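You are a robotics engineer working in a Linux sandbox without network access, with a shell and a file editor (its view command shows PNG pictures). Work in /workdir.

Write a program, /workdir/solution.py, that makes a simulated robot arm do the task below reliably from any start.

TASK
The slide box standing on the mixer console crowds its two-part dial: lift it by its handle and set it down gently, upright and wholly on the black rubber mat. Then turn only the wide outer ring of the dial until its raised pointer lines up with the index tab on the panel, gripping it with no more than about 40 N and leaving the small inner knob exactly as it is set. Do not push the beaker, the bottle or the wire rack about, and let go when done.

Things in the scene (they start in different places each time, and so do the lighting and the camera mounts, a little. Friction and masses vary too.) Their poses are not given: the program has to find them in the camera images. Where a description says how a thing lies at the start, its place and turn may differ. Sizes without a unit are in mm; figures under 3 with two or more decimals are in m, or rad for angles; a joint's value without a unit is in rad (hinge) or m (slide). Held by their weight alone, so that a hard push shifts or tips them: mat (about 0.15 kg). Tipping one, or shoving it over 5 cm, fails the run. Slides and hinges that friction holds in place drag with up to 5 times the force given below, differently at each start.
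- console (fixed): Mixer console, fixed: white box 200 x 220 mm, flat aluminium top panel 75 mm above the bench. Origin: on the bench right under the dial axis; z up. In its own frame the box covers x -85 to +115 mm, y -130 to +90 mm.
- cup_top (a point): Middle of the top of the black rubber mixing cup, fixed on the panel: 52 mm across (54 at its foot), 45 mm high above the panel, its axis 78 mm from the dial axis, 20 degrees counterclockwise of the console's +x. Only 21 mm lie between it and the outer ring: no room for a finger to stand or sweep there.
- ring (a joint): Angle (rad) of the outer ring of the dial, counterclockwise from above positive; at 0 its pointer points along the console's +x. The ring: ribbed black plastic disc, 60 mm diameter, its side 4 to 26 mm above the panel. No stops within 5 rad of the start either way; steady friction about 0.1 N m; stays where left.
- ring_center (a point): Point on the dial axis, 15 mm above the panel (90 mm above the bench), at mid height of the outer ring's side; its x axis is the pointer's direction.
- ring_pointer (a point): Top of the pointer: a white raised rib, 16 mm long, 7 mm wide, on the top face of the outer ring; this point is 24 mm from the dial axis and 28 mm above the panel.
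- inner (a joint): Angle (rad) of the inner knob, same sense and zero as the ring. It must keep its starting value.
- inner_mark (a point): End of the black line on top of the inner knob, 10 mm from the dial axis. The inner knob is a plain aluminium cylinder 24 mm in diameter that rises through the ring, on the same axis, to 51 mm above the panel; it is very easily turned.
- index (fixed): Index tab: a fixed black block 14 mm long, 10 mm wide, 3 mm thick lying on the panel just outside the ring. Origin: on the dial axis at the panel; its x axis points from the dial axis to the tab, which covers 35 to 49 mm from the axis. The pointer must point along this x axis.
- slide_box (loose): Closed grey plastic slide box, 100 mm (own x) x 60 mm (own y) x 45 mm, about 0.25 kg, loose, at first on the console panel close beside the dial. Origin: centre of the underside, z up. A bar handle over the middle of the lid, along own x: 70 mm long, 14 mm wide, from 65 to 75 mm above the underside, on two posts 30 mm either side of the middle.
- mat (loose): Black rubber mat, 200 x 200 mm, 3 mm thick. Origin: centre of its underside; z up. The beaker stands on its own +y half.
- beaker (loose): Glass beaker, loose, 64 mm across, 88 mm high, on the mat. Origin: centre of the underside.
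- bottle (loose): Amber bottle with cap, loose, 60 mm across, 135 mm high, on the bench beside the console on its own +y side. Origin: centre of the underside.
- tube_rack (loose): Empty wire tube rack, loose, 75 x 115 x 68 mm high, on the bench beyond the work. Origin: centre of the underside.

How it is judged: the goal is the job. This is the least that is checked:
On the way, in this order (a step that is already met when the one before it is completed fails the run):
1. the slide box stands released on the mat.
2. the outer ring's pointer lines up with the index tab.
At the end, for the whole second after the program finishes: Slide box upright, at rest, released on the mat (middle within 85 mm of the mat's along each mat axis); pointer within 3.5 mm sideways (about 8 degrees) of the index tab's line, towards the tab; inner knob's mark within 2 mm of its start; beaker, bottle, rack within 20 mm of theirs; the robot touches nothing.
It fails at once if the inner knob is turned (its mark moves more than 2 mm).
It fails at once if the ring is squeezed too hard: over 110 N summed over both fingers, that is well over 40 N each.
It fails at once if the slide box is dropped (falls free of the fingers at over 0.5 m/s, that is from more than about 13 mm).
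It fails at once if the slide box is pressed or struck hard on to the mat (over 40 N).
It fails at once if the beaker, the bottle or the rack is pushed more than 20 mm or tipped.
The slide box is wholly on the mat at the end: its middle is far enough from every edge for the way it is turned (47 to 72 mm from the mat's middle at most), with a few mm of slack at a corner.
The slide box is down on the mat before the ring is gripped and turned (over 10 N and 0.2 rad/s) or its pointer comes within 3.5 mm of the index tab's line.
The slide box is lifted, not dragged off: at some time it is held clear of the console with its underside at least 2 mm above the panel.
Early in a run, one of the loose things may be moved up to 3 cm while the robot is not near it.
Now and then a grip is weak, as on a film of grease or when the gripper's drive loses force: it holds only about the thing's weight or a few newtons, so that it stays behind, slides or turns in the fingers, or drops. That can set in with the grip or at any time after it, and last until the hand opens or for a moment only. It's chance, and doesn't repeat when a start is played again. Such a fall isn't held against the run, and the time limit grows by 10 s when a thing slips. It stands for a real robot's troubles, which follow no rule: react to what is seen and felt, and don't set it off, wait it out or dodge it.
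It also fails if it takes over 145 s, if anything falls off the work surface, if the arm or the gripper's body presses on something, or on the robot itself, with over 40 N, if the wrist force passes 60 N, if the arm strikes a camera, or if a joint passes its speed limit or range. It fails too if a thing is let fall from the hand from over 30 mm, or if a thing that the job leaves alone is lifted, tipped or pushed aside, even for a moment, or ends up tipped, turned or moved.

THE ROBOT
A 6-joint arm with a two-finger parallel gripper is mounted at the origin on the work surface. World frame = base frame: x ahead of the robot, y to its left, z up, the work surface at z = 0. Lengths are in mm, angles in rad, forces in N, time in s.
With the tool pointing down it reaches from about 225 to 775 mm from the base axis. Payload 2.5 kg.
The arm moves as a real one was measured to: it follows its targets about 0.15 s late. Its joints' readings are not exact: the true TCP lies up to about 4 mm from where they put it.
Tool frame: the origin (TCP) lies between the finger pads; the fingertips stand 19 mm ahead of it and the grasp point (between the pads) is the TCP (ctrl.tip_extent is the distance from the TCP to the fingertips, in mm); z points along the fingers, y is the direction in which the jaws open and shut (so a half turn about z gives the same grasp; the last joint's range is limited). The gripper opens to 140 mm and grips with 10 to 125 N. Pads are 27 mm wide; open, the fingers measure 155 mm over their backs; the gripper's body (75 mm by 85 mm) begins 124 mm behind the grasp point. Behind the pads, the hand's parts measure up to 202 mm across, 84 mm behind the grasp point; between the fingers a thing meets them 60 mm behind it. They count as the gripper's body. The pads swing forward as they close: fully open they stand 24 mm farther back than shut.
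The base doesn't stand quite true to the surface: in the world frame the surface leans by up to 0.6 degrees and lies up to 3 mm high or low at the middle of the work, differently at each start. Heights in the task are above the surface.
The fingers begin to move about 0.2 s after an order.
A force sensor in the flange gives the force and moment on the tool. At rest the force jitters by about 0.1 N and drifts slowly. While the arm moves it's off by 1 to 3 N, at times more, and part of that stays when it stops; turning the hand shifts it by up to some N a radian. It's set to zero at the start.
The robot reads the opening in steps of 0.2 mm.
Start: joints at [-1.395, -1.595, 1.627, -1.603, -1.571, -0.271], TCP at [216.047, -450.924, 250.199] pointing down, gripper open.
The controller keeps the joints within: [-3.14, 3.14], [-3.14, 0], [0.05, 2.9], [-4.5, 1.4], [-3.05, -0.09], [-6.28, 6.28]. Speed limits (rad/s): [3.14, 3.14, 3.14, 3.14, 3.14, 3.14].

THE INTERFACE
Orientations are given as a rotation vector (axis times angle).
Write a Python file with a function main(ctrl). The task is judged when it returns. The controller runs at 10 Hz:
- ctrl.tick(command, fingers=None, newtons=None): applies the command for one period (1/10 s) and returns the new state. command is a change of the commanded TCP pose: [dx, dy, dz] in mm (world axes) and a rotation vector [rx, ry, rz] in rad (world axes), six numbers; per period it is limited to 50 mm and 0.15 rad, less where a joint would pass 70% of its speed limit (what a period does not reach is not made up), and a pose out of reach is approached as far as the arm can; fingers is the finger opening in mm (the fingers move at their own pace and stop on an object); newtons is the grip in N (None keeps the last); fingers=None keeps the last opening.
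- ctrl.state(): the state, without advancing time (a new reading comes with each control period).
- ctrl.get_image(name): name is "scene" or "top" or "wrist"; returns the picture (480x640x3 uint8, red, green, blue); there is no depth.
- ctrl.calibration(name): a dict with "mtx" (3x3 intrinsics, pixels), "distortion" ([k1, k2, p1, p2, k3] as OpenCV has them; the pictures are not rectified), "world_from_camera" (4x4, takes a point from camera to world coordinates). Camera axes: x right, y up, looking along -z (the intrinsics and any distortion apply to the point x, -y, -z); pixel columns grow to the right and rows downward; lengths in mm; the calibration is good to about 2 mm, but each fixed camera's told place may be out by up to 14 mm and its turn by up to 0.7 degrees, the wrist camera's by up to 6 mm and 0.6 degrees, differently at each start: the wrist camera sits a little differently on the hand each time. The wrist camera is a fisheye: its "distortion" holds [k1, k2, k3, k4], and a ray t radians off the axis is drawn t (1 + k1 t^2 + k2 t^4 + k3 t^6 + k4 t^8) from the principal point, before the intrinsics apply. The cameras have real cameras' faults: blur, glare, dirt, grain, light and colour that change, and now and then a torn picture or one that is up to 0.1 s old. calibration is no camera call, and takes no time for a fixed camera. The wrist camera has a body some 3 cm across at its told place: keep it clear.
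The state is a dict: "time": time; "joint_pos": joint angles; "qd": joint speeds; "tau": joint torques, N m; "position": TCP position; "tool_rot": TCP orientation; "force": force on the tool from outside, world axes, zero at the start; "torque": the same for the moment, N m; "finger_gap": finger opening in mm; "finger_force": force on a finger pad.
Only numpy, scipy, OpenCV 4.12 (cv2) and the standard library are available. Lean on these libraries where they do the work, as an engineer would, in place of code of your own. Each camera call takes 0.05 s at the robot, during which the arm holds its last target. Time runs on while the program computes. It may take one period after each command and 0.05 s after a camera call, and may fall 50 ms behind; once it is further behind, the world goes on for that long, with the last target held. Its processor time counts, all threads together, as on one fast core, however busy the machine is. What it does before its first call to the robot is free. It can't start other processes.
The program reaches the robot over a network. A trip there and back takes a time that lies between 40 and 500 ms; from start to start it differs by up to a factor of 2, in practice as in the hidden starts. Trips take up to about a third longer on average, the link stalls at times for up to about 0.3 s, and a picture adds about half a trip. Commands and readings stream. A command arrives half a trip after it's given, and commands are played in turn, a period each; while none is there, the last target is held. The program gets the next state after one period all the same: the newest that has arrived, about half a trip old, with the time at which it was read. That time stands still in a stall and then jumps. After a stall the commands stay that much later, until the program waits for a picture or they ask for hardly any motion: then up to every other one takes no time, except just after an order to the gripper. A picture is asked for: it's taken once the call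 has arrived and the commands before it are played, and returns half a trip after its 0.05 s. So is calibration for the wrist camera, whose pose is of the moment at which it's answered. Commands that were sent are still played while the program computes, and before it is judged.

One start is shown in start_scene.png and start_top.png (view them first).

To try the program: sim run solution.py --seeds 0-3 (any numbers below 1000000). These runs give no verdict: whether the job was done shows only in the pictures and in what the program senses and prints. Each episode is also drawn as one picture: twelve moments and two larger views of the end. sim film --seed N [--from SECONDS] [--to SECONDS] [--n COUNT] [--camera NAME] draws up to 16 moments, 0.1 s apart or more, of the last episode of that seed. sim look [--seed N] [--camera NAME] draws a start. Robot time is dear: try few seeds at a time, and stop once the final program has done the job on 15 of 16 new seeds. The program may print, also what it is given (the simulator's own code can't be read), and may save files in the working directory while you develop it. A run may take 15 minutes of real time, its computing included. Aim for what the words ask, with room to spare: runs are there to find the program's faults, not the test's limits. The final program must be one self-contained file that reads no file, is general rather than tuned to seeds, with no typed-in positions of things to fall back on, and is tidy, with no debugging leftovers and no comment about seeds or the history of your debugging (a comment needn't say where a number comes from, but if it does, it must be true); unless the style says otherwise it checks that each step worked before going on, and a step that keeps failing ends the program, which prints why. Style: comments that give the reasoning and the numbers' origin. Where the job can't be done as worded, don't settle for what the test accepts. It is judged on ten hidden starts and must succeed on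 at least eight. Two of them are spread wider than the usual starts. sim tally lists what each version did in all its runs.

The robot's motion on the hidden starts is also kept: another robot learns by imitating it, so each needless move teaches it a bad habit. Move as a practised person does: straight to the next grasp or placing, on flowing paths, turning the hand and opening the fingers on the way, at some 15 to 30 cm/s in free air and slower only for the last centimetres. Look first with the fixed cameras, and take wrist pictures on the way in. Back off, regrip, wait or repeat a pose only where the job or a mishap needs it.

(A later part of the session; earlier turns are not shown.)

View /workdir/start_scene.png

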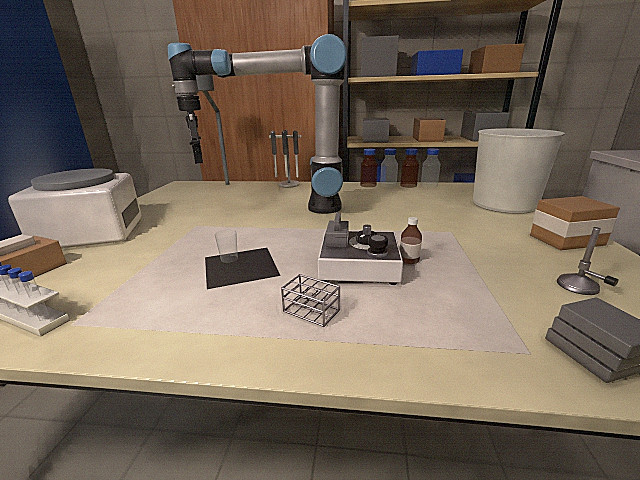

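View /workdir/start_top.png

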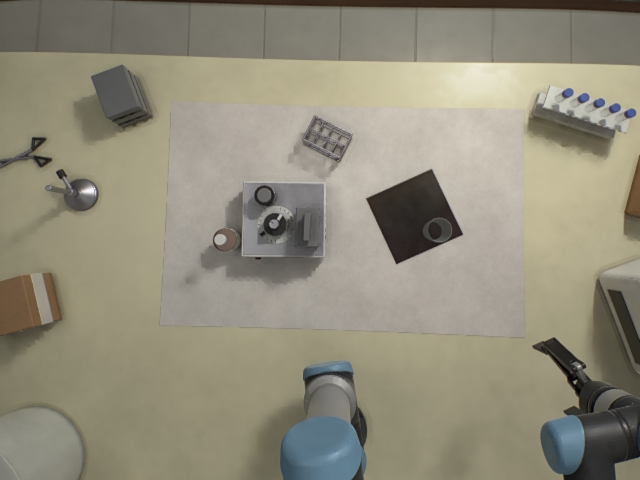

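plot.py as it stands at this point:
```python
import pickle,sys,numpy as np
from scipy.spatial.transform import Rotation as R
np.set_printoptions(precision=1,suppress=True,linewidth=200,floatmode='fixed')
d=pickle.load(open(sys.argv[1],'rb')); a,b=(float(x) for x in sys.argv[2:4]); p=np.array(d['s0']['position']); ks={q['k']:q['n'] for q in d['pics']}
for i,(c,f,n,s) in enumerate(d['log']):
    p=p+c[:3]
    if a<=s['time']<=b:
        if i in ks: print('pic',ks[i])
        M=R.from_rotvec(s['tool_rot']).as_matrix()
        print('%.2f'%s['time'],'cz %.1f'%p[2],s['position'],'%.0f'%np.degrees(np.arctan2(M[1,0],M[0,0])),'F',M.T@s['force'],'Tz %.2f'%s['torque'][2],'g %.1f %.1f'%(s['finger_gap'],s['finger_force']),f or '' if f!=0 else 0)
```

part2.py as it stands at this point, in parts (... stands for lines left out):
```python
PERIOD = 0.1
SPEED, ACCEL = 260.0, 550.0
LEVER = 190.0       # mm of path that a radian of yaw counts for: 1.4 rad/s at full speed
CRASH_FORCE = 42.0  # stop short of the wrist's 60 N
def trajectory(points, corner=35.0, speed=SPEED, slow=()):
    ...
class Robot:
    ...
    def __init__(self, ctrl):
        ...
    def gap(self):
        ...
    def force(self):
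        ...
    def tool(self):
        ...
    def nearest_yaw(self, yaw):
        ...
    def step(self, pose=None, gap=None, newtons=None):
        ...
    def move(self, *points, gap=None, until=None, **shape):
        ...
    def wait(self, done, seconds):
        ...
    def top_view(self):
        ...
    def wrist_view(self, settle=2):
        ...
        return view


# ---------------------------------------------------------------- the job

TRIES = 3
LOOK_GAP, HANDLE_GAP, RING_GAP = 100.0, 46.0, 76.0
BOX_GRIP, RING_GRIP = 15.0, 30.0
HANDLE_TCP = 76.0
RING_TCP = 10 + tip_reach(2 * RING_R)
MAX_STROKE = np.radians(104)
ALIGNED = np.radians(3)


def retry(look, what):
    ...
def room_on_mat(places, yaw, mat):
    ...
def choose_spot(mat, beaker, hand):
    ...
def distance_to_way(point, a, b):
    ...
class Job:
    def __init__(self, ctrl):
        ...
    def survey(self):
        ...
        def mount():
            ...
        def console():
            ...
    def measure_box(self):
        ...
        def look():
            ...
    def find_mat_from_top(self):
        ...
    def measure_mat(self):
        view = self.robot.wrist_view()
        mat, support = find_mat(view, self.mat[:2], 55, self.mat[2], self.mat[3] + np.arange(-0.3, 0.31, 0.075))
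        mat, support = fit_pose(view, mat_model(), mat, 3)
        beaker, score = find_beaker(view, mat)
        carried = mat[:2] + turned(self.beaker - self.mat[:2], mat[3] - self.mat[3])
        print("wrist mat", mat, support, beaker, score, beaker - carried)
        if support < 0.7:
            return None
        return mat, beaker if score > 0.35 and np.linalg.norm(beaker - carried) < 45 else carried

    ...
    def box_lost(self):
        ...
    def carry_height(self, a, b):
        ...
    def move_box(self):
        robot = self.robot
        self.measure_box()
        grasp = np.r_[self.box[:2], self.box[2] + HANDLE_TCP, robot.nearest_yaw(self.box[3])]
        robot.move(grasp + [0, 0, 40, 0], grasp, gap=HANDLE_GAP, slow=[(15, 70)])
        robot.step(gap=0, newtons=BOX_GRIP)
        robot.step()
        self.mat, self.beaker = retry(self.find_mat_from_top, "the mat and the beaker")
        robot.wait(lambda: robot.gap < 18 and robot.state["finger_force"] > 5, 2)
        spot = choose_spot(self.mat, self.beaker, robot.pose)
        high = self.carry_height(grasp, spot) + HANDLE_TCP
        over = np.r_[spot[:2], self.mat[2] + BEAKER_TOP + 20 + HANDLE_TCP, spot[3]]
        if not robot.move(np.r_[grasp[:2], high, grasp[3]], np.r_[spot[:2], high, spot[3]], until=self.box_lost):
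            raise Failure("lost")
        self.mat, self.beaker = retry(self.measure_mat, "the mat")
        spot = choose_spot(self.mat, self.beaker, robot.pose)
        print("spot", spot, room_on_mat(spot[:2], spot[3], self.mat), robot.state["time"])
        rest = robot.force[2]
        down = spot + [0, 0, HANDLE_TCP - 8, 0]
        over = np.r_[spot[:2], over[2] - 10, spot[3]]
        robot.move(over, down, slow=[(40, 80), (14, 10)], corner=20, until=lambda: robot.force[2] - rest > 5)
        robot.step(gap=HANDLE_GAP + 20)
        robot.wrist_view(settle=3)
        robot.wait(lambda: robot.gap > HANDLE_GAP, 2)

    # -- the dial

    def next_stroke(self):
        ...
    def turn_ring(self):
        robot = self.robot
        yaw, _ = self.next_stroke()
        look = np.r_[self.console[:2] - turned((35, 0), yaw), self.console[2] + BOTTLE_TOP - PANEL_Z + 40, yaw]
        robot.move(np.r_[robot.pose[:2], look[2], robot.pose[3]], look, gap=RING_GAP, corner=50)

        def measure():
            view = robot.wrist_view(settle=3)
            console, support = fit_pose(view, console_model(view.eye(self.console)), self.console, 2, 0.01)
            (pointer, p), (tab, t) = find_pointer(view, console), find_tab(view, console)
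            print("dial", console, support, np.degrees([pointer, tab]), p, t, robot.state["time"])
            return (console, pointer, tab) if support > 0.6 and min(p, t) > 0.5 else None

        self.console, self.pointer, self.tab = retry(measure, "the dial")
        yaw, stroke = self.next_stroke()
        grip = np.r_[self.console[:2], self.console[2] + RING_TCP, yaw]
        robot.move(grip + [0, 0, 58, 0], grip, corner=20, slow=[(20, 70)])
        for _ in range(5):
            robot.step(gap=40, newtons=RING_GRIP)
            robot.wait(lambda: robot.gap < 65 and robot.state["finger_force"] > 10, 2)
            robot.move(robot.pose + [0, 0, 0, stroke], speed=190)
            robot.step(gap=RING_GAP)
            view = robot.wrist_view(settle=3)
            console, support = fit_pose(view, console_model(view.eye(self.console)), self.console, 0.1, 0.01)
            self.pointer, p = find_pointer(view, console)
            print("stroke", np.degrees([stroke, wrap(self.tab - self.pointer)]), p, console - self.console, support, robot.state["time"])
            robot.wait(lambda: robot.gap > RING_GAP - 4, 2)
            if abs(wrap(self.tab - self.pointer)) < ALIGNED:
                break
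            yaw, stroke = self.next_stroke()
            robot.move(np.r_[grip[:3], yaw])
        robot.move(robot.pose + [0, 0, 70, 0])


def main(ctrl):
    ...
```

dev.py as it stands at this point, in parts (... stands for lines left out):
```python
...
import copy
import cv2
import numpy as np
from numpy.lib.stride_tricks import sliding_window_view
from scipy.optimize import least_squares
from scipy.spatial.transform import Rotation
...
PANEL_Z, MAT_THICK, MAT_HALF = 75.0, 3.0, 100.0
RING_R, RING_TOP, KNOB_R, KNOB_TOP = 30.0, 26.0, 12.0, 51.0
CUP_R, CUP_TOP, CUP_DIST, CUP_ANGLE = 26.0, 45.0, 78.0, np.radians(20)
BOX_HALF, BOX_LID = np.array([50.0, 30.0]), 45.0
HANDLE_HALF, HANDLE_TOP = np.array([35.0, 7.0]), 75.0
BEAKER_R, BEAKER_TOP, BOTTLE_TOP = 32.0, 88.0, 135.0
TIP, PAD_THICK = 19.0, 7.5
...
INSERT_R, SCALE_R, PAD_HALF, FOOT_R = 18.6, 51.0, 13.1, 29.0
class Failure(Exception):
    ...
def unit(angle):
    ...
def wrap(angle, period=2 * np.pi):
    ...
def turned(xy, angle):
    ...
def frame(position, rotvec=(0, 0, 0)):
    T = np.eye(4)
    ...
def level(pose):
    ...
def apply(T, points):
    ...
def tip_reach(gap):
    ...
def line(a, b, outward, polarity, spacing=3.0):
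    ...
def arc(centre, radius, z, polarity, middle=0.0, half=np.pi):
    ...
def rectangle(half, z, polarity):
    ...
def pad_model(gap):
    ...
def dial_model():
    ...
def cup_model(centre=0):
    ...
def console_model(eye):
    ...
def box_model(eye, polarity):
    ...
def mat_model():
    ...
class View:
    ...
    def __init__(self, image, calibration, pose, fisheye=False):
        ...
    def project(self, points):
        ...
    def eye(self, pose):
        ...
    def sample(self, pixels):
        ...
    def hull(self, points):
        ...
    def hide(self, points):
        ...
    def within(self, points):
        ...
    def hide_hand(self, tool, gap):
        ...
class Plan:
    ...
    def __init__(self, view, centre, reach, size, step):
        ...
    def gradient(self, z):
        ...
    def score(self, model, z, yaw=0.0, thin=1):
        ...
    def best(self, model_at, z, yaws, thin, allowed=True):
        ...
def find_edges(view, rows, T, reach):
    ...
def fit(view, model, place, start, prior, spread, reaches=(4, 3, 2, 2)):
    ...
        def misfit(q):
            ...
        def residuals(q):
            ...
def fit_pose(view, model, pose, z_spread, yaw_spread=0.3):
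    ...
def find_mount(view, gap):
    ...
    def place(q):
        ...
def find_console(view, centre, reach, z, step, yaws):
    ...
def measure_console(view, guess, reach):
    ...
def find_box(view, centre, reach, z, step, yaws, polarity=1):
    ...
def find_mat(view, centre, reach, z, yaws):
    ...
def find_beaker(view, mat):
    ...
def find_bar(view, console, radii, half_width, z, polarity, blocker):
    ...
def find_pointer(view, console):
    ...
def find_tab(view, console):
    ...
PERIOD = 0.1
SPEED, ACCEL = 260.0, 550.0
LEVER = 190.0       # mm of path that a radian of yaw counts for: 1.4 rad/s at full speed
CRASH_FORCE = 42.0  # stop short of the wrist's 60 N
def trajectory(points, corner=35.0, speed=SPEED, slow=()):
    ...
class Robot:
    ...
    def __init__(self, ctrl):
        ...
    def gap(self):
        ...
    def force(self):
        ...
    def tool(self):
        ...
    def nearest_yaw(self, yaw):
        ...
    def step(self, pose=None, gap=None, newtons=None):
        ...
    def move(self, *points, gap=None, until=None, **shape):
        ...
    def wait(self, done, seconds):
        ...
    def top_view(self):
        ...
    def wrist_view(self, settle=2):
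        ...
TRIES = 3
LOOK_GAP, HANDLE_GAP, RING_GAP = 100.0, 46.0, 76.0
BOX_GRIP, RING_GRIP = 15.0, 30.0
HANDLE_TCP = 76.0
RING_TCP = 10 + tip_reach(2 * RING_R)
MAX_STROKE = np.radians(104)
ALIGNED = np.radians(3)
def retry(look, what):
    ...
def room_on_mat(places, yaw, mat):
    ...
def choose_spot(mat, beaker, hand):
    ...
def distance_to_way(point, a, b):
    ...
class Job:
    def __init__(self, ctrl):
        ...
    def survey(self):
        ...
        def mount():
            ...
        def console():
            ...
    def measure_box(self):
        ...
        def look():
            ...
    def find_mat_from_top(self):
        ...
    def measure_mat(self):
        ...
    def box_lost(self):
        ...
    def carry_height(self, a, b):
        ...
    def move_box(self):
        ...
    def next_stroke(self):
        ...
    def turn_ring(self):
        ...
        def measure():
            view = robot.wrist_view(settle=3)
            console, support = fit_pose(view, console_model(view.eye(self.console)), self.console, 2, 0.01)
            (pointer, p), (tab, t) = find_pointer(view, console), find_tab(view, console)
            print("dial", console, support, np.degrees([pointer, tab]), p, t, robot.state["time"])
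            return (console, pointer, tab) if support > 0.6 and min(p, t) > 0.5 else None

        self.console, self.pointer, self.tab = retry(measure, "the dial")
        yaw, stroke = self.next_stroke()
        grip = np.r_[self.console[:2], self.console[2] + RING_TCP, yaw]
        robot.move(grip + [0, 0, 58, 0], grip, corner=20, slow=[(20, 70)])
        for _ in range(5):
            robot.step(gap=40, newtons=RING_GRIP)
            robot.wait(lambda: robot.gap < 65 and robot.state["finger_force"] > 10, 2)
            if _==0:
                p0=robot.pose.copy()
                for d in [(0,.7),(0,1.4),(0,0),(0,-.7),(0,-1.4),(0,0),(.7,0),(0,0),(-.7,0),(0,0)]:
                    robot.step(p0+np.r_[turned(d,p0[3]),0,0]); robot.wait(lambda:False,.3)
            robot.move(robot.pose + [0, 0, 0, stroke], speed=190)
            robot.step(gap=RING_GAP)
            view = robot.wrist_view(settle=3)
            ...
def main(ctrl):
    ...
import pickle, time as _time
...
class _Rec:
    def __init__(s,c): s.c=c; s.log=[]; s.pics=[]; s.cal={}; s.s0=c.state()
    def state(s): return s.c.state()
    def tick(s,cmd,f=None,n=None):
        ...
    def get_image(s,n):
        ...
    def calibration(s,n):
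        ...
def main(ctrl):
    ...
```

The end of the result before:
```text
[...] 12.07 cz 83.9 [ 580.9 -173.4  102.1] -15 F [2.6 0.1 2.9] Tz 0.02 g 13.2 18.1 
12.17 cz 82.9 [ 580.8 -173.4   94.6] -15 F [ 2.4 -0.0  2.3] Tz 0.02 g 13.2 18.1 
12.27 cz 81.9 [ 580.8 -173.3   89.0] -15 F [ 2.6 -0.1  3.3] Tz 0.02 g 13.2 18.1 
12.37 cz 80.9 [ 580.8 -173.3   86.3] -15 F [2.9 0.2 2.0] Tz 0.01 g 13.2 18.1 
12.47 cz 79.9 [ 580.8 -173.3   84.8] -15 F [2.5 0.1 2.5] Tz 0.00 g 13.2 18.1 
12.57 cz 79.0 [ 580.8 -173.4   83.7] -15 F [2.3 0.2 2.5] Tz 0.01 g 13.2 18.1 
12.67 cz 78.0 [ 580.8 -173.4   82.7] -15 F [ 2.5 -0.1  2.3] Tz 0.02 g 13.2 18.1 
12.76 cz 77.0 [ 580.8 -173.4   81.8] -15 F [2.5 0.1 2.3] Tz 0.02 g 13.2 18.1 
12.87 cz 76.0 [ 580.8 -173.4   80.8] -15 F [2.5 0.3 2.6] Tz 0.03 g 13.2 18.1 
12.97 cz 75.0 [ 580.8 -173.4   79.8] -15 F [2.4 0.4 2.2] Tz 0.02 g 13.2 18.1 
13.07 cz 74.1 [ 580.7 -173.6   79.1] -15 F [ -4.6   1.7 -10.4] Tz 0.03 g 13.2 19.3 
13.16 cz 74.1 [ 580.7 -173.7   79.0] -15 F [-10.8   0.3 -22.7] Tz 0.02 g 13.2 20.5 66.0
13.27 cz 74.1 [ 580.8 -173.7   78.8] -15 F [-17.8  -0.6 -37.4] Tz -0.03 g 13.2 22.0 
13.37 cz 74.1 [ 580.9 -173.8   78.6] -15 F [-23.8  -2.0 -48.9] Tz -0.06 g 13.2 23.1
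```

```bash
cd /workdir; python3 - <<'E'
s=open('part2.py').read()
a=s.index("        rest = robot.force[2]"); b=s.index("        robot.step(gap=HANDLE_GAP + 20)")
s=s[:a]+'''        rest = robot.force[2]
        down = spot + [0, 0, HANDLE_TCP, 0]
        over = np.r_[spot[:2], over[2] - 10, spot[3]]
        robot.move(over, down + [0, 0, 3, 0], slow=[(25, 90), (5, 30)], corner=20)
        while robot.force[2] - rest < 3.5 or robot.state["position"][2] > down[2] + 6:
            z = np.clip(robot.state["position"][2] - 1.5, robot.pose[2] - 0.5, robot.pose[2])
            robot.step(np.r_[down[:2], z, down[3]])
            if z < down[2] - 10:
                raise Failure("no touch")
        print("touch", robot.state["position"][2] - down[2])
'''+s[b:]
s=s.replace("15.0, 30.0\n","10.0, 22.0\n").replace("score > 0.35 and np","score > 0.45 and np")
open('part2.py','w').write(s)
s=s.replace("""            robot.move(robot.pose + [0, 0, 0, stroke], speed=190)
""","""            if _==0:
                p0=robot.pose.copy()
                for d in [(0,.7),(0,0),(0,-.7),(0,0),(.7,0),(0,0),(-.7,0),(0,0)]:
                    robot.step(p0+np.r_[turned(d,p0[3]),0,0]); robot.wait(lambda:False,.3)
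            robot.move(robot.pose + [0, 0, 0, stroke], speed=190)
""")
s=s.replace("""        robot.move(robot.pose + [0, 0, 70, 0])
""","""        robot.move(np.r_[robot.pose[:3],robot.nearest_yaw(self.console[3]+CUP_ANGLE)]); robot.step(gap=112)
        robot.wait(lambda:False,.8); f=robot.force[2]; print('expect touch',self.console[2]+tip_reach(112))
        robot.move(robot.pose + [0, 0, -14, 0])
        robot.move(robot.pose + [0, 0, -14, 0],speed=2.5,until=lambda:robot.force[2]-f>3)
        robot.move(robot.pose + [0, 0, 70, 0])
""")
open('dev.py','w').write(open('part1.py').read()+s+open('wrap.py').read())
E
sim run dev.py --seeds 4; python3 plot.py $(ls d/r_*|tail -1) 11.8 40
```

```text
seed 4: ran (38.46 s, 0.33 s of it while the program computed)
  peaks (forces smoothed over 0.04 s; joint_speed as a share of its limit): {'wrist_N': 20.97, 'joint_speed': 0.41}
  printed:
    top [503.92 306.48  74.98  -0.39] [485.11 214.67  75.    -0.2 ] 0.6371105 [302.78 138.57]
    wrist [513.36 309.57  75.14  -0.38] 0.8333333333333334 [497.65 228.86  75.14  -0.26] 0.6651065 [ 3.11 11.11]
    top mat [ 567.72 -206.03    2.92    1.09] 1.0 [ 593.72 -276.03] 0.36926305
    wrist mat [ 582.95 -212.83    5.1     1.09] 0.9533678756476683 [ 578.95 -188.83] 0.34096807 [-30.18  93.93]
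    spot [ 580.87 -173.44    5.1    -0.26] 24.722584122673652 10.65
    touch -1.8719902689014418
    dial [512.31 306.38  74.67  -0.38] 0.7384615384615385 [301.87 139.94] 0.9327127535306591 0.9079954026534155 18.975
    stroke [-80.97 -81.71] 0.9421156366680413 [-0.32  1.7   0.04 -0.01] 0.6989966555183946 26.675
    stroke [-81.71  -2.14] 0.9484500451609053 [-0.34  1.64  0.04 -0.01] 0.7233333333333334 31.7917
    expect touch 79.86101428998872
    d/r_1799218733606.pkl
seed 4 drawn, picture: /workdir/pics/film_8_4.png
1 run
11.80 cz 84.1 [ 580.7 -173.4  118.0] -15 F [3.2 0.1 3.0] Tz 0.02 g 13.4 14.1 
11.91 cz 84.1 [ 580.7 -173.4  105.9] -15 F [2.1 0.8 2.2] Tz 0.02 g 13.4 14.1 
12.01 cz 84.1 [ 580.7 -173.3   97.0] -15 F [2.9 0.9 2.6] Tz 0.03 g 13.4 14.1 
12.11 cz 84.1 [ 580.6 -173.3   90.6] -15 F [2.9 0.4 3.2] Tz 0.01 g 13.4 14.1 
12.20 cz 84.1 [ 580.7 -173.3   87.1] -15 F [ 2.7 -0.2  3.0] Tz 0.02 g 13.4 14.1 
12.31 cz 84.1 [ 580.6 -173.3   84.7] -15 F [2.7 0.4 2.8] Tz 0.01 g 13.4 14.1 
12.41 cz 83.6 [ 580.7 -173.3   84.0] -15 F [2.6 0.0 2.1] Tz 0.03 g 13.4 14.1 
12.51 cz 83.1 [ 580.7 -173.3   83.9] -15 F [2.9 0.0 2.3] Tz 0.02 g 13.4 14.1 
12.60 cz 82.6 [ 580.7 -173.3   83.8] -15 F [ 2.7 -0.1  2.4] Tz 0.01 g 13.4 14.1 
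12.71 cz 82.3 [ 580.7 -173.3   83.8] -15 F [ 2.5 -0.1  2.4] Tz 0.02 g 13.4 14.1 
12.81 cz 82.3 [ 580.7 -173.3   83.7] -15 F [2.7 0.1 2.2] Tz 0.02 g 13.4 14.1 
12.90 cz 82.2 [ 580.7 -173.3   83.4] -15 F [2.6 0.0 2.3] Tz 0.01 g 13.4 14.1 
13.00 cz 81.9 [ 580.7 -173.3   82.9] -15 F [2.6 0.1 2.2] Tz 0.03 g 13.4 14.1 
13.10 cz 81.4 [ 580.7 -173.3   82.5] -15 F [ 2.4 -0.0  2.5] Tz 0.01 g 13.4 14.1 
13.21 cz 81.0 [ 580.7 -173.3   82.1] -15 F [ 2.5 -0.2  2.2] Tz 0.01 g 13.4 14.1 
13.30 cz 80.6 [ 580.7 -173.3   82.0] -15 F [ 2.4 -0.1  1.9] Tz 0.02 g 13.4 14.1 
13.41 cz 80.5 [ 580.7 -173.3   81.9] -15 F [ 2.5 -0.2  2.0] Tz 0.02 g 13.4 14.1 
13.51 cz 80.4 [ 580.7 -173.3   81.6] -15 F [ 2.6 -0.0  2.3] Tz 0.01 g 13.4 14.1 
13.60 cz 80.1 [ 580.7 -173.3   81.2] -15 F [ 2.4 -0.1  2.2] Tz 0.02 g 13.4 14.1 
13.71 cz 79.7 [ 580.7 -173.3   80.8] -15 F [ 2.4 -0.4  2.3] Tz 0.01 g 13.4 14.1 
13.79 cz 79.3 [ 580.7 -173.3   80.5] -15 F [ 2.6 -0.0  2.5] Tz 0.02 g 13.4 14.1 
13.89 cz 79.0 [ 580.7 -173.3   80.3] -15 F [ 2.7 -0.2  2.3] Tz 0.02 g 13.4 14.1 
14.01 cz 78.8 [ 580.7 -173.3   80.1] -15 F [ 2.7 -0.3  2.2] Tz 0.01 g 13.4 14.1 
14.11 cz 78.6 [ 580.7 -173.3   79.8] -15 F [ 2.8 -0.1  2.5] Tz 0.01 g 13.4 14.1 
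14.21 cz 78.3 [ 580.7 -173.3   79.4] -15 F [ 2.6 -0.1  2.2] Tz 0.02 g 13.4 14.1 
14.31 cz 77.9 [ 580.6 -173.5   79.2] -15 F [-0.1  0.5 -2.2] Tz 0.04 g 13.4 14.6 
14.41 cz 77.9 [ 580.6 -173.5   79.1] -15 F [-1.5  0.7 -5.2] Tz 0.04 g 13.4 14.9 66.0
14.51 cz 77.9 [ 580.6 -173.6   79.1] -15 F [-3.1  0.9 -8.1] Tz 0.03 g 13.4 15.1 
14.61 cz 77.9 [ 580.6 -173.6   79.0] -15 F [ -4.9   0.5 -11.5] Tz 0.02 g 13.4 15.5 
14.71 cz 77.9 [ 580.6 -173.6   79.0] -15 F [ -7.3   0.1 -15.5] Tz 0.01 g 13.4 15.9 
pic wrist
15.39 cz 80.5 [ 580.9 -173.4   77.9] -15 F [ 3.1  0.6 -0.2] Tz 0.03 g 66.0 0.0 76.0
15.50 cz 88.3 [ 580.9 -173.4   77.9] -15 F [ 2.9  0.5 -0.2] Tz 0.03 g 66.0 0.0 76.0
15.59 cz 101.2 [ 580.9 -173.4   77.9] -15 F [ 2.9  0.6 -0.1] Tz 0.03 g 66.0 0.0 76.0
15.69 cz 119.2 [ 580.9 -173.4   77.9] -15 F [ 2.7  0.5 -0.3] Tz 0.02 g 66.0 0.0 76.0
15.79 cz 142.3 [ 580.8 -173.4   78.5] -15 F [ 2.6  0.6 -0.3] Tz 0.02 g 66.0 0.0 76.0
15.89 cz 164.0 [ 580.7 -173.4   81.6] -15 F [2.9 0.8 0.3] Tz 0.03 g 71.9 0.0 76.0
16.00 cz 174.0 [ 580.8 -173.4   89.8] -15 F [2.6 1.0 0.9] Tz 0.03 g 75.9 0.0 76.0
16.10 cz 175.1 [ 580.8 -173.4  102.6] -15 F [2.4 0.5 1.1] Tz 0.01 g 75.9 0.0 76.0
16.20 cz 175.1 [ 580.9 -173.1  120.4] -15 F [1.9 0.5 1.2] Tz 0.02 g 75.9 0.0 76.0
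16.30 cz 175.1 [ 580.3 -169.3  141.5] -15 F [2.7 2.0 0.5] Tz 0.01 g 75.9 0.0 76.0
16.39 cz 175.1 [ 578.4 -159.2  158.7] -13 F [ 3.1  1.1 -0.9] Tz 0.01 g 75.9 0.0 76.0
16.50 cz 175.1 [ 574.4 -139.3  170.2] -11 F [ 2.8  1.2 -0.8] Tz 0.02 g 75.9 0.0 76.0
16.60 cz 175.1 [ 569.9 -117.5  173.9] -8 F [4.0 3.0 0.2] Tz 0.03 g 75.9 0.0 76.0
16.70 cz 175.1 [565.2 -94.8 174.9] -6 F [4.5 0.9 0.6] Tz 0.04 g 75.9 0.0 76.0
16.79 cz 175.1 [561.0 -74.7 175.1] -3 F [ 3.0  1.5 -0.5] Tz 0.03 g 75.9 0.0 76.0
16.90 cz 175.1 [556.1 -50.4 175.2] -1 F [ 3.1  0.9 -1.2] Tz 0.04 g 75.9 0.0 76.0
16.99 cz 175.1 [551.8 -29.5 175.2] 2 F [ 3.4  1.2 -0.1] Tz 0.04 g 75.9 0.0 76.0
17.09 cz 175.1 [547.0  -6.5 175.2] 5 F [3.5 1.4 0.2] Tz 0.04 g 75.9 0.0 76.0
17.19 cz 175.1 [542.3  16.5 175.2] 7 F [ 3.8  1.2 -0.6] Tz 0.03 g 75.9 0.0 76.0
17.30 cz 175.1 [537.2  41.5 175.2] 10 F [ 2.9  0.8 -0.2] Tz 0.03 g 75.9 0.0 76.0
17.38 cz 175.1 [533.3  60.7 175.2] 12 F [ 3.7  2.4 -1.0] Tz 0.06 g 75.9 0.0 76.0
17.49 cz 175.1 [528.1  85.6 175.2] 15 F [4.3 2.1 0.0] Tz 0.05 g 75.9 0.0 76.0
17.60 cz 175.1 [523.0 110.6 175.2] 18 F [ 3.8  2.2 -0.2] Tz 0.03 g 75.9 0.0 76.0
17.70 cz 175.1 [518.3 133.6 175.2] 21 F [ 4.3  1.8 -0.3] Tz 0.04 g 75.9 0.0 76.0
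17.80 cz 175.1 [513.6 156.6 175.2] 24 F [ 3.6  2.5 -1.5] Tz 0.04 g 75.9 0.0 76.0
17.90 cz 175.1 [508.8 179.7 175.2] 26 F [3.9 1.0 1.0] Tz 0.05 g 75.9 0.0 76.0
18.00 cz 175.1 [504.1 202.7 175.1] 29 F [4.2 2.6 0.8] Tz 0.06 g 75.9 0.0 76.0
18.09 cz 175.1 [499.8 223.4 175.2] 32 F [ 4.1  4.1 -0.5] Tz 0.06 g 75.9 0.0 76.0
18.20 cz 175.1 [495.1 245.8 175.2] 34 F [3.5 3.3 0.1] Tz 0.06 g 75.9 0.0 
18.30 cz 175.1 [491.5 262.6 175.2] 36 F [2.3 3.3 1.6] Tz 0.06 g 75.9 0.0 
18.38 cz 175.1 [489.3 273.1 175.2] 37 F [3.4 2.7 0.3] Tz 0.07 g 75.9 0.0 
pic wrist
19.09 cz 174.0 [486.2 287.5 175.1] 39 F [ 3.1  3.0 -0.0] Tz 0.05 g 75.9 0.0 
19.19 cz 170.5 [486.2 287.5 175.1] 39 F [3.3 3.0 0.0] Tz 0.05 g 75.9 0.0 
19.29 cz 164.5 [486.2 287.5 175.1] 39 F [ 3.3  3.2 -0.0] Tz 0.04 g 75.9 0.0 
19.39 cz 150.7 [486.2 287.5 175.1] 39 F [ 3.2  3.0 -0.2] Tz 0.04 g 75.9 0.0 
19.49 cz 134.6 [486.8 287.9 174.8] 39 F [ 3.1  3.2 -0.3] Tz 0.05 g 75.9 0.0 
19.58 cz 123.3 [488.9 289.5 173.5] 39 F [ 2.9  2.8 -0.2] Tz 0.06 g 75.9 0.0 
19.69 cz 116.2 [494.8 293.6 169.9] 39 F [ 2.6  3.5 -0.6] Tz 0.05 g 75.9 0.0 
19.79 cz 109.5 [502.6 299.2 162.5] 39 F [ 2.9  2.5 -0.8] Tz 0.05 g 75.9 0.0 
19.89 cz 103.1 [508.8 303.7 149.9] 39 F [ 4.5  3.3 -0.9] Tz 0.05 g 75.9 0.0 
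19.98 cz 100.6 [511.1 305.4 138.2] 39 F [4.0 3.8 0.1] Tz 0.05 g 75.9 0.0 
20.09 cz 100.6 [512.0 306.2 125.2] 39 F [3.6 3.2 0.1] Tz 0.06 g 75.9 0.0 40
20.19 cz 100.6 [512.2 306.3 117.0] 39 F [ 3.6  3.2 -0.4] Tz 0.06 g 75.9 0.0 
20.28 cz 100.6 [512.3 306.4 110.5] 39 F [ 3.4  3.5 -0.8] Tz 0.06 g 75.9 0.0 
20.38 cz 100.6 [512.2 306.3 104.8] 39 F [4.1 2.9 0.2] Tz 0.05 g 75.9 0.0 
20.49 cz 100.6 [512.2 306.3 101.7] 39 F [ 3.8  2.8 -0.3] Tz 0.06 g 75.9 0.0 
20.59 cz 100.6 [512.3 306.4 100.9] 39 F [ 3.8  3.2 -0.3] Tz 0.05 g 68.2 0.0 
20.69 cz 100.6 [512.0 306.8 100.9] 39 F [ 1.0 -0.8 -6.7] Tz 0.07 g 58.8 22.0 
20.79 cz 100.6 [512.0 306.8 100.9] 39 F [ 0.5 -1.0 -7.0] Tz 0.06 g 58.8 22.0 
20.88 cz 100.6 [512.0 306.8 100.9] 39 F [ 0.6 -1.0 -7.2] Tz 0.07 g 58.8 22.0 
20.98 cz 100.6 [512.0 306.8 100.9] 39 F [ 0.3 -0.9 -7.2] Tz 0.06 g 58.8 22.0 
21.08 cz 100.6 [512.0 306.8 100.9] 39 F [ 0.4 -1.0 -7.1] Tz 0.08 g 58.8 22.0 
21.19 cz 100.6 [512.0 306.8 100.9] 39 F [ 0.6  0.5 -6.7] Tz 0.09 g 58.8 22.0 
21.28 cz 100.6 [511.9 306.9 101.0] 39 F [ 0.8  2.0 -6.2] Tz 0.09 g 58.8 22.0 
21.39 cz 100.6 [511.9 306.9 101.0] 39 F [ 0.8  2.4 -6.4] Tz 0.11 g 58.8 22.0 
21.48 cz 100.6 [511.9 306.9 101.0] 39 F [ 0.9  2.4 -6.3] Tz 0.12 g 58.8 22.0 
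21.59 cz 100.6 [512.0 306.8 101.0] 39 F [ 0.6  1.5 -6.8] Tz 0.11 g 58.8 22.0 
21.69 cz 100.6 [512.0 306.7 100.9] 39 F [ 0.5 -0.1 -7.4] Tz 0.09 g 58.8 22.0 
21.78 cz 100.6 [512.1 306.7 100.9] 39 F [ 0.5 -0.4 -7.4] Tz 0.09 g 58.8 22.1 
21.88 cz 100.6 [512.1 306.7 100.9] 39 F [ 0.5 -0.5 -7.4] Tz 0.07 g 58.8 22.1 
21.99 cz 100.6 [512.1 306.7 100.9] 39 F [ 0.4 -2.1 -7.9] Tz 0.06 g 58.8 22.1 
22.09 cz 100.6 [512.2 306.6 100.9] 39 F [ 0.4 -3.3 -8.2] Tz 0.04 g 58.8 22.1 
22.18 cz 100.6 [512.2 306.6 100.9] 39 F [ 0.2 -3.8 -8.4] Tz 0.04 g 58.8 22.2 
22.29 cz 100.6 [512.2 306.6 100.9] 39 F [ 0.3 -3.9 -8.5] Tz 0.03 g 58.8 22.2 
22.39 cz 100.6 [512.1 306.7 100.9] 39 F [ 0.5 -2.9 -8.2] Tz 0.04 g 58.8 22.1 
22.49 cz 100.6 [512.0 306.8 100.9] 39 F [ 0.6 -1.6 -7.8] Tz 0.05 g 58.8 22.1 
22.59 cz 100.6 [512.0 306.8 100.9] 39 F [ 0.6 -1.0 -7.5] Tz 0.06 g 58.8 22.1 
22.68 cz 100.6 [512.0 306.8 100.9] 39 F [ 0.7 -1.0 -7.4] Tz 0.07 g 58.8 22.1 
22.79 cz 100.6 [512.1 306.8 100.9] 39 F [-1.4 -1.2 -8.9] Tz 0.07 g 58.8 22.1 
22.88 cz 100.6 [512.2 306.9 100.9] 39 F [ -4.1  -1.1 -10.8] Tz 0.06 g 58.8 22.3 
22.99 cz 100.6 [512.2 306.9 100.9] 39 F [ -4.9  -1.4 -11.1] Tz 0.07 g 58.8 22.3 
23.09 cz 100.6 [512.2 306.9 100.9] 39 F [ -5.3  -1.3 -11.3] Tz 0.07 g 58.8 22.3 
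23.18 cz 100.6 [512.2 306.8 100.9] 39 F [ -3.6  -1.0 -10.1] Tz 0.08 g 58.8 22.3 
23.29 cz 100.6 [512.1 306.8 100.9] 39 F [-0.5 -0.7 -8.2] Tz 0.07 g 58.8 22.1 
23.39 cz 100.6 [512.1 306.7 100.9] 39 F [ 0.2 -0.3 -7.6] Tz 0.08 g 58.8 22.1 
23.49 cz 100.6 [512.1 306.7 100.9] 39 F [ 0.4 -0.5 -7.5] Tz 0.06 g 58.8 22.1 
23.58 cz 100.6 [512.0 306.7 101.0] 39 F [ 2.2 -0.2 -6.3] Tz 0.07 g 58.8 22.0 
23.69 cz 100.6 [511.9 306.6 101.0] 39 F [ 5.1 -0.1 -4.0] Tz 0.05 g 58.8 21.8 
23.79 cz 100.6 [511.9 306.6 101.0] 39 F [ 5.8 -0.0 -3.7] Tz 0.07 g 58.8 21.8 
23.89 cz 100.6 [511.9 306.6 101.0] 39 F [ 6.1 -0.2 -3.7] Tz 0.08 g 58.8 21.8 
23.98 cz 100.6 [511.9 306.7 101.0] 39 F [ 4.2 -0.4 -4.8] Tz 0.06 g 58.8 21.8 
24.08 cz 100.6 [512.0 306.8 100.9] 39 F [ 1.4 -0.8 -7.0] Tz 0.06 g 58.8 22.0 
24.19 cz 100.6 [512.0 306.8 100.9] 39 F [ 0.6 -0.8 -7.5] Tz 0.08 g 58.8 22.0 
24.28 cz 100.6 [512.0 306.8 100.9] 39 F [ 0.3 -0.9 -7.5] Tz 0.07 g 58.8 22.0 
24.39 cz 100.6 [512.0 306.8 100.9] 38 F [ 0.3 -1.0 -7.2] Tz 0.35 g 58.8 22.1 
24.49 cz 100.6 [512.0 306.8 100.9] 37 F [ 0.5 -0.7 -6.6] Tz 0.37 g 58.8 22.0 
24.59 cz 100.6 [512.0 306.8 100.9] 35 F [ 0.3 -1.3 -7.1] Tz 0.38 g 58.8 22.0 
24.69 cz 100.6 [512.0 306.8 100.9] 31 F [ 0.8 -1.6 -7.1] Tz 0.38 g 58.8 22.0 
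24.79 cz 100.6 [512.0 306.8 100.9] 27 F [-0.1 -1.0 -7.6] Tz 0.37 g 58.8 22.0 
24.89 cz 100.6 [512.0 306.9 101.0] 21 F [-0.9 -1.2 -7.1] Tz 0.38 g 58.8 22.0 
24.98 cz 100.6 [512.0 306.9 100.9] 16 F [-1.3 -0.7 -7.4] Tz 0.34 g 58.8 22.0 
25.09 cz 100.6 [512.0 306.9 100.9] 10 F [-1.1 -0.8 -6.7] Tz 0.35 g 58.8 22.0 
25.19 cz 100.6 [512.0 307.0 100.9] 4 F [-1.7 -1.9 -6.8] Tz 0.36 g 58.8 22.0 
25.29 cz 100.6 [512.0 307.0 100.9] -1 F [-2.0 -1.9 -6.8] Tz 0.35 g 58.8 22.0 
25.39 cz 100.6 [512.0 307.0 100.9] -7 F [-2.6 -2.0 -6.4] Tz 0.36 g 58.8 22.0 
25.48 cz 100.6 [512.0 307.1 100.9] -12 F [-3.2 -1.3 -5.6] Tz 0.35 g 58.8 22.0 
25.58 cz 100.6 [512.0 307.1 100.9] -17 F [-2.9 -1.8 -6.3] Tz 0.35 g 58.8 22.0 
25.68 cz 100.6 [512.0 307.1 101.0] -23 F [-3.1 -1.9 -6.0] Tz 0.33 g 58.8 21.9 
25.79 cz 100.6 [512.0 307.1 101.0] -29 F [-4.0 -1.3 -5.8] Tz 0.32 g 58.8 21.9 76.0
25.88 cz 100.6 [512.0 307.2 101.0] -34 F [-3.9 -1.2 -5.8] Tz 0.32 g 58.8 21.9 
25.99 cz 100.6 [512.0 307.2 101.0] -38 F [-4.9 -1.0 -6.1] Tz 0.31 g 58.8 21.9 
26.09 cz 100.6 [512.0 307.2 101.0] -41 F [-4.2 -1.2 -5.9] Tz 0.31 g 58.8 21.9 
pic wrist
26.79 cz 100.6 [512.3 306.4 100.6] -42 F [ 0.8 -0.4  0.2] Tz 0.00 g 75.9 0.0 
26.89 cz 100.6 [512.3 306.4 100.6] -42 F [ 0.7 -0.5  0.3] Tz 0.00 g 75.9 0.0 
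26.99 cz 100.6 [512.3 306.4 100.6] -42 F [ 0.9 -0.3  0.1] Tz 0.01 g 75.9 0.0 
27.09 cz 100.6 [512.3 306.4 100.6] -42 F [ 0.9 -0.3  0.2] Tz 0.00 g 75.9 0.0 
27.18 cz 100.6 [512.3 306.4 100.6] -42 F [ 0.8 -0.6  0.0] Tz 0.01 g 75.9 0.0 
27.28 cz 100.6 [512.3 306.4 100.6] -41 F [ 0.8 -0.4 -0.3] Tz -0.01 g 75.9 0.0 
27.39 cz 100.6 [512.3 306.4 100.6] -39 F [ 1.3 -0.5 -0.4] Tz 0.00 g 75.9 0.0 
27.49 cz 100.6 [512.3 306.4 100.6] -35 F [ 1.7  0.0 -0.1] Tz 0.00 g 75.9 0.0 
27.58 cz 100.6 [512.3 306.4 100.6] -31 F [ 1.1 -0.2 -0.5] Tz 0.02 g 75.9 0.0 
27.69 cz 100.6 [512.3 306.4 100.6] -24 F [ 2.1  0.7 -0.4] Tz 0.02 g 75.9 0.0 
27.79 cz 100.6 [512.3 306.4 100.6] -17 F [ 2.5 -0.2  0.0] Tz 0.03 g 75.9 0.0 
27.89 cz 100.6 [512.3 306.4 100.6] -9 F [ 2.4  0.1 -1.0] Tz 0.02 g 75.9 0.0 
27.99 cz 100.6 [512.3 306.4 100.6] -2 F [ 2.0  1.1 -0.2] Tz 0.05 g 75.9 0.0 
28.09 cz 100.6 [512.3 306.4 100.6] 5 F [3.1 0.5 0.0] Tz 0.03 g 75.9 0.0 
28.18 cz 100.6 [512.3 306.4 100.6] 12 F [3.0 0.9 0.3] Tz 0.05 g 75.9 0.0 
28.29 cz 100.6 [512.3 306.4 100.6] 20 F [ 3.3  2.4 -0.4] Tz 0.05 g 75.9 0.0 
28.38 cz 100.6 [512.3 306.4 100.6] 25 F [ 3.6  2.7 -0.5] Tz 0.05 g 75.9 0.0 40
28.48 cz 100.6 [512.3 306.4 100.6] 31 F [3.4 3.0 0.3] Tz 0.07 g 75.9 0.0 
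28.58 cz 100.6 [512.3 306.4 100.6] 35 F [ 3.4  2.3 -0.2] Tz 0.05 g 75.9 0.0 
28.69 cz 100.6 [512.3 306.4 100.6] 38 F [ 3.3  3.2 -0.7] Tz 0.05 g 75.9 0.0 
28.79 cz 100.6 [512.3 306.4 100.6] 39 F [4.0 2.9 0.2] Tz 0.05 g 75.9 0.0 
28.89 cz 100.6 [512.3 306.4 100.6] 39 F [ 3.4  2.8 -0.0] Tz 0.06 g 68.2 0.0 
28.99 cz 100.6 [512.0 306.8 100.8] 39 F [ 1.6 -1.2 -4.9] Tz -0.04 g 58.8 22.1 
29.09 cz 100.6 [512.0 306.8 100.8] 39 F [ 1.8 -1.0 -4.9] Tz -0.10 g 58.8 22.2 
29.18 cz 100.6 [512.0 306.8 100.8] 39 F [ 1.8 -1.0 -4.9] Tz -0.11 g 58.8 22.2 
29.29 cz 100.6 [512.0 306.8 100.8] 39 F [ 2.0 -1.1 -5.0] Tz -0.12 g 58.8 22.2 
29.38 cz 100.6 [512.0 306.8 100.8] 39 F [ 1.7 -1.1 -5.1] Tz -0.12 g 58.8 22.2 
29.48 cz 100.6 [512.0 306.8 100.8] 39 F [ 1.9 -0.9 -4.9] Tz 0.22 g 58.8 22.2 
29.59 cz 100.6 [512.0 306.8 100.8] 38 F [ 1.1 -0.7 -4.7] Tz 0.36 g 58.8 22.1 
29.69 cz 100.6 [512.0 306.8 100.8] 35 F [ 1.9 -0.0 -4.6] Tz 0.37 g 58.8 22.1 
29.79 cz 100.6 [512.0 306.8 100.8] 32 F [ 1.7 -0.2 -5.2] Tz 0.37 g 58.8 22.1 
29.88 cz 100.6 [512.0 306.8 100.8] 27 F [ 0.9 -0.1 -5.6] Tz 0.39 g 58.8 22.1 
29.98 cz 100.6 [512.0 306.9 100.8] 22 F [ 0.9 -0.5 -5.0] Tz 0.37 g 58.8 22.1 
30.09 cz 100.6 [512.0 306.9 100.8] 16 F [ 0.2 -1.4 -5.2] Tz 0.36 g 58.8 22.1 
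30.19 cz 100.6 [512.0 306.9 100.8] 10 F [ 0.0 -1.6 -4.6] Tz 0.35 g 58.8 22.1 
30.29 cz 100.6 [512.0 307.0 100.8] 5 F [-0.9 -2.3 -4.1] Tz 0.37 g 58.8 22.1 
30.38 cz 100.6 [512.0 307.0 100.8] -1 F [-0.7 -2.6 -3.4] Tz 0.34 g 58.8 22.1 
30.48 cz 100.6 [512.0 307.0 100.8] -6 F [-1.2 -3.0 -4.1] Tz 0.36 g 58.8 22.1 
30.58 cz 100.6 [512.0 307.0 100.8] -12 F [-1.5 -2.5 -4.3] Tz 0.36 g 58.8 22.1 
30.69 cz 100.6 [512.0 307.1 100.8] -18 F [-2.7 -2.4 -3.6] Tz 0.35 g 58.8 22.1 
30.78 cz 100.6 [512.0 307.1 100.8] -23 F [-2.9 -1.7 -4.8] Tz 0.34 g 58.8 22.1 
30.89 cz 100.6 [512.0 307.1 100.8] -29 F [-2.7 -1.3 -3.6] Tz 0.34 g 58.8 22.1 76.0
30.98 cz 100.6 [512.0 307.1 100.8] -34 F [-3.9 -1.5 -3.3] Tz 0.32 g 58.8 22.0 
31.09 cz 100.6 [512.0 307.2 100.8] -38 F [-3.4 -2.4 -3.0] Tz 0.32 g 58.8 22.0 
31.18 cz 100.6 [512.0 307.2 100.8] -41 F [-3.6 -1.9 -3.7] Tz 0.31 g 58.8 22.0 
pic wrist
31.88 cz 100.6 [512.3 306.4 100.6] -43 F [ 1.2  0.1 -0.0] Tz 0.02 g 75.9 0.0 
31.99 cz 100.6 [512.3 306.4 100.6] -43 F [ 1.3  0.0 -0.2] Tz 0.02 g 75.9 0.0 
32.08 cz 100.6 [512.3 306.4 100.6] -43 F [ 1.3 -0.0 -0.1] Tz 0.00 g 75.9 0.0 
32.19 cz 100.6 [512.3 306.4 100.6] -43 F [ 1.3  0.0 -0.1] Tz 0.00 g 75.9 0.0 
32.29 cz 100.6 [512.3 306.4 100.6] -42 F [1.1 0.0 0.2] Tz 0.00 g 75.9 0.0 
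32.38 cz 100.6 [512.3 306.4 100.6] -41 F [ 1.0 -0.1  0.4] Tz 0.00 g 75.9 0.0 
32.49 cz 100.6 [512.3 306.4 100.6] -39 F [1.1 0.2 0.5] Tz 0.02 g 75.9 0.0 
32.58 cz 100.6 [512.3 306.4 100.6] -35 F [ 1.6 -0.2 -0.0] Tz 0.01 g 75.9 0.0 
32.69 cz 100.6 [512.3 306.4 100.6] -30 F [ 1.5  0.0 -0.2] Tz 0.02 g 75.9 0.0 
32.78 cz 100.6 [512.3 306.4 100.6] -23 F [ 1.6  0.1 -0.9] Tz 0.00 g 75.9 0.0 
32.88 cz 100.6 [512.3 306.4 100.6] -17 F [ 2.2  0.5 -0.4] Tz 0.01 g 75.9 0.0 112
32.98 cz 100.6 [512.3 306.4 100.6] -11 F [ 1.9  0.8 -0.1] Tz 0.02 g 75.9 0.0 
33.09 cz 100.6 [512.3 306.4 100.6] -6 F [ 2.1  0.9 -0.3] Tz 0.02 g 75.9 0.0 
33.19 cz 100.6 [512.3 306.4 100.6] -4 F [2.8 0.6 0.0] Tz 0.03 g 75.9 0.0 
33.29 cz 100.6 [512.3 306.4 100.6] -2 F [ 3.2  1.0 -0.2] Tz 0.03 g 75.9 0.0 
33.39 cz 100.6 [512.3 306.4 100.6] -2 F [3.1 0.9 0.1] Tz 0.03 g 82.0 0.0 
33.48 cz 100.6 [512.3 306.4 100.6] -2 F [3.0 0.5 0.0] Tz 0.05 g 104.6 0.0 
33.59 cz 100.6 [512.3 306.4 100.6] -2 F [3.2 0.6 0.4] Tz 0.03 g 112.1 0.0 
33.68 cz 100.6 [512.3 306.4 100.6] -2 F [3.3 0.7 0.1] Tz 0.03 g 112.1 0.0 
33.78 cz 98.8 [512.3 306.4 100.6] -2 F [ 3.3  0.8 -0.0] Tz 0.03 g 112.1 0.0 
33.89 cz 93.6 [512.3 306.4 100.6] -2 F [3.4 0.7 0.2] Tz 0.04 g 112.1 0.0 
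33.98 cz 88.3 [512.3 306.4 100.6] -2 F [3.3 0.7 0.1] Tz 0.03 g 112.1 0.0 
34.09 cz 86.6 [512.3 306.4 100.6] -2 F [3.3 0.5 0.3] Tz 0.03 g 112.1 0.0 
34.18 cz 86.4 [512.3 306.4 100.2] -2 F [3.1 0.9 0.0] Tz 0.03 g 112.1 0.0 
34.29 cz 86.3 [512.4 306.4  98.1] -2 F [ 2.7  0.7 -0.7] Tz 0.04 g 112.1 0.0 
34.38 cz 86.2 [512.3 306.4  94.2] -2 F [ 2.8  1.3 -0.3] Tz 0.03 g 112.1 0.0 
34.49 cz 86.1 [512.3 306.4  89.7] -2 F [ 2.8  1.4 -0.0] Tz 0.03 g 112.1 0.0 
34.58 cz 85.9 [512.2 306.4  87.5] -2 F [ 3.3  1.1 -0.2] Tz 0.02 g 112.1 0.0 
34.69 cz 85.8 [512.3 306.4  86.7] -2 F [ 3.1  0.9 -0.4] Tz 0.02 g 112.1 0.0 
34.78 cz 85.5 [512.3 306.4  86.4] -2 F [ 3.0  0.6 -0.0] Tz 0.03 g 112.1 0.0 
34.89 cz 85.3 [512.3 306.4  86.2] -2 F [ 3.2  0.9 -0.1] Tz 0.02 g 112.1 0.0 
34.99 cz 85.0 [512.3 306.4  86.1] -2 F [ 3.1  1.0 -0.2] Tz 0.04 g 112.1 0.0 
35.08 cz 84.8 [512.3 306.4  86.0] -2 F [ 2.9  1.0 -0.1] Tz 0.04 g 112.1 0.0 
35.19 cz 84.5 [512.3 306.4  85.8] -2 F [ 3.0  1.0 -0.2] Tz 0.03 g 112.1 0.0 
35.29 cz 84.3 [512.3 306.4  85.5] -2 F [ 3.0  1.1 -0.3] Tz 0.03 g 112.1 0.0 
35.38 cz 84.0 [512.3 306.4  85.3] -2 F [ 3.0  1.0 -0.2] Tz 0.04 g 112.1 0.0 
35.48 cz 83.8 [512.3 306.4  85.1] -2 F [ 3.0  1.1 -0.0] Tz 0.04 g 112.1 0.0 
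35.58 cz 83.5 [512.3 306.4  84.8] -2 F [ 2.8  0.8 -0.1] Tz 0.04 g 112.1 0.0 
35.68 cz 83.3 [512.3 306.4  84.6] -2 F [3.1 0.8 0.1] Tz 0.01 g 112.1 0.0 
35.78 cz 83.0 [512.3 306.4  84.3] -2 F [ 2.7  0.7 -0.0] Tz 0.03 g 112.1 0.0 
35.88 cz 82.8 [512.3 306.4  84.1] -2 F [ 2.8  0.9 -0.3] Tz 0.02 g 112.1 0.0 
35.98 cz 82.5 [512.3 306.4  84.0] -2 F [ 1.2  1.7 -4.1] Tz 0.13 g 112.1 1.9 
36.08 cz 84.7 [512.3 306.4  83.9] -2 F [-0.1  2.6 -7.1] Tz 0.19 g 112.1 3.4 
36.18 cz 91.3 [512.4 306.5  83.9] -2 F [ -1.4   3.2 -10.1] Tz 0.28 g 112.1 4.9 
36.29 cz 102.2 [512.4 306.5  83.8] -2 F [ -2.7   4.1 -13.2] Tz 0.36 g 112.1 6.5 
36.39 cz 117.5 [512.4 306.5  83.8] -2 F [ -4.2   4.9 -15.9] Tz 0.43 g 112.1 7.9 
36.48 cz 132.8 [512.3 306.5  83.9] -2 F [-0.7  3.1 -7.2] Tz 0.24 g 112.1 3.5 
36.58 cz 143.8 [512.2 306.3  85.5] -2 F [2.9 0.4 0.1] Tz 0.03 g 112.1 0.0 
36.68 cz 150.3 [512.2 306.3  91.3] -2 F [2.8 0.5 1.0] Tz 0.04 g 112.1 0.0 
36.78 cz 152.5 [512.2 306.4 101.3] -2 F [3.3 0.6 0.6] Tz 0.03 g 112.1 0.0
```

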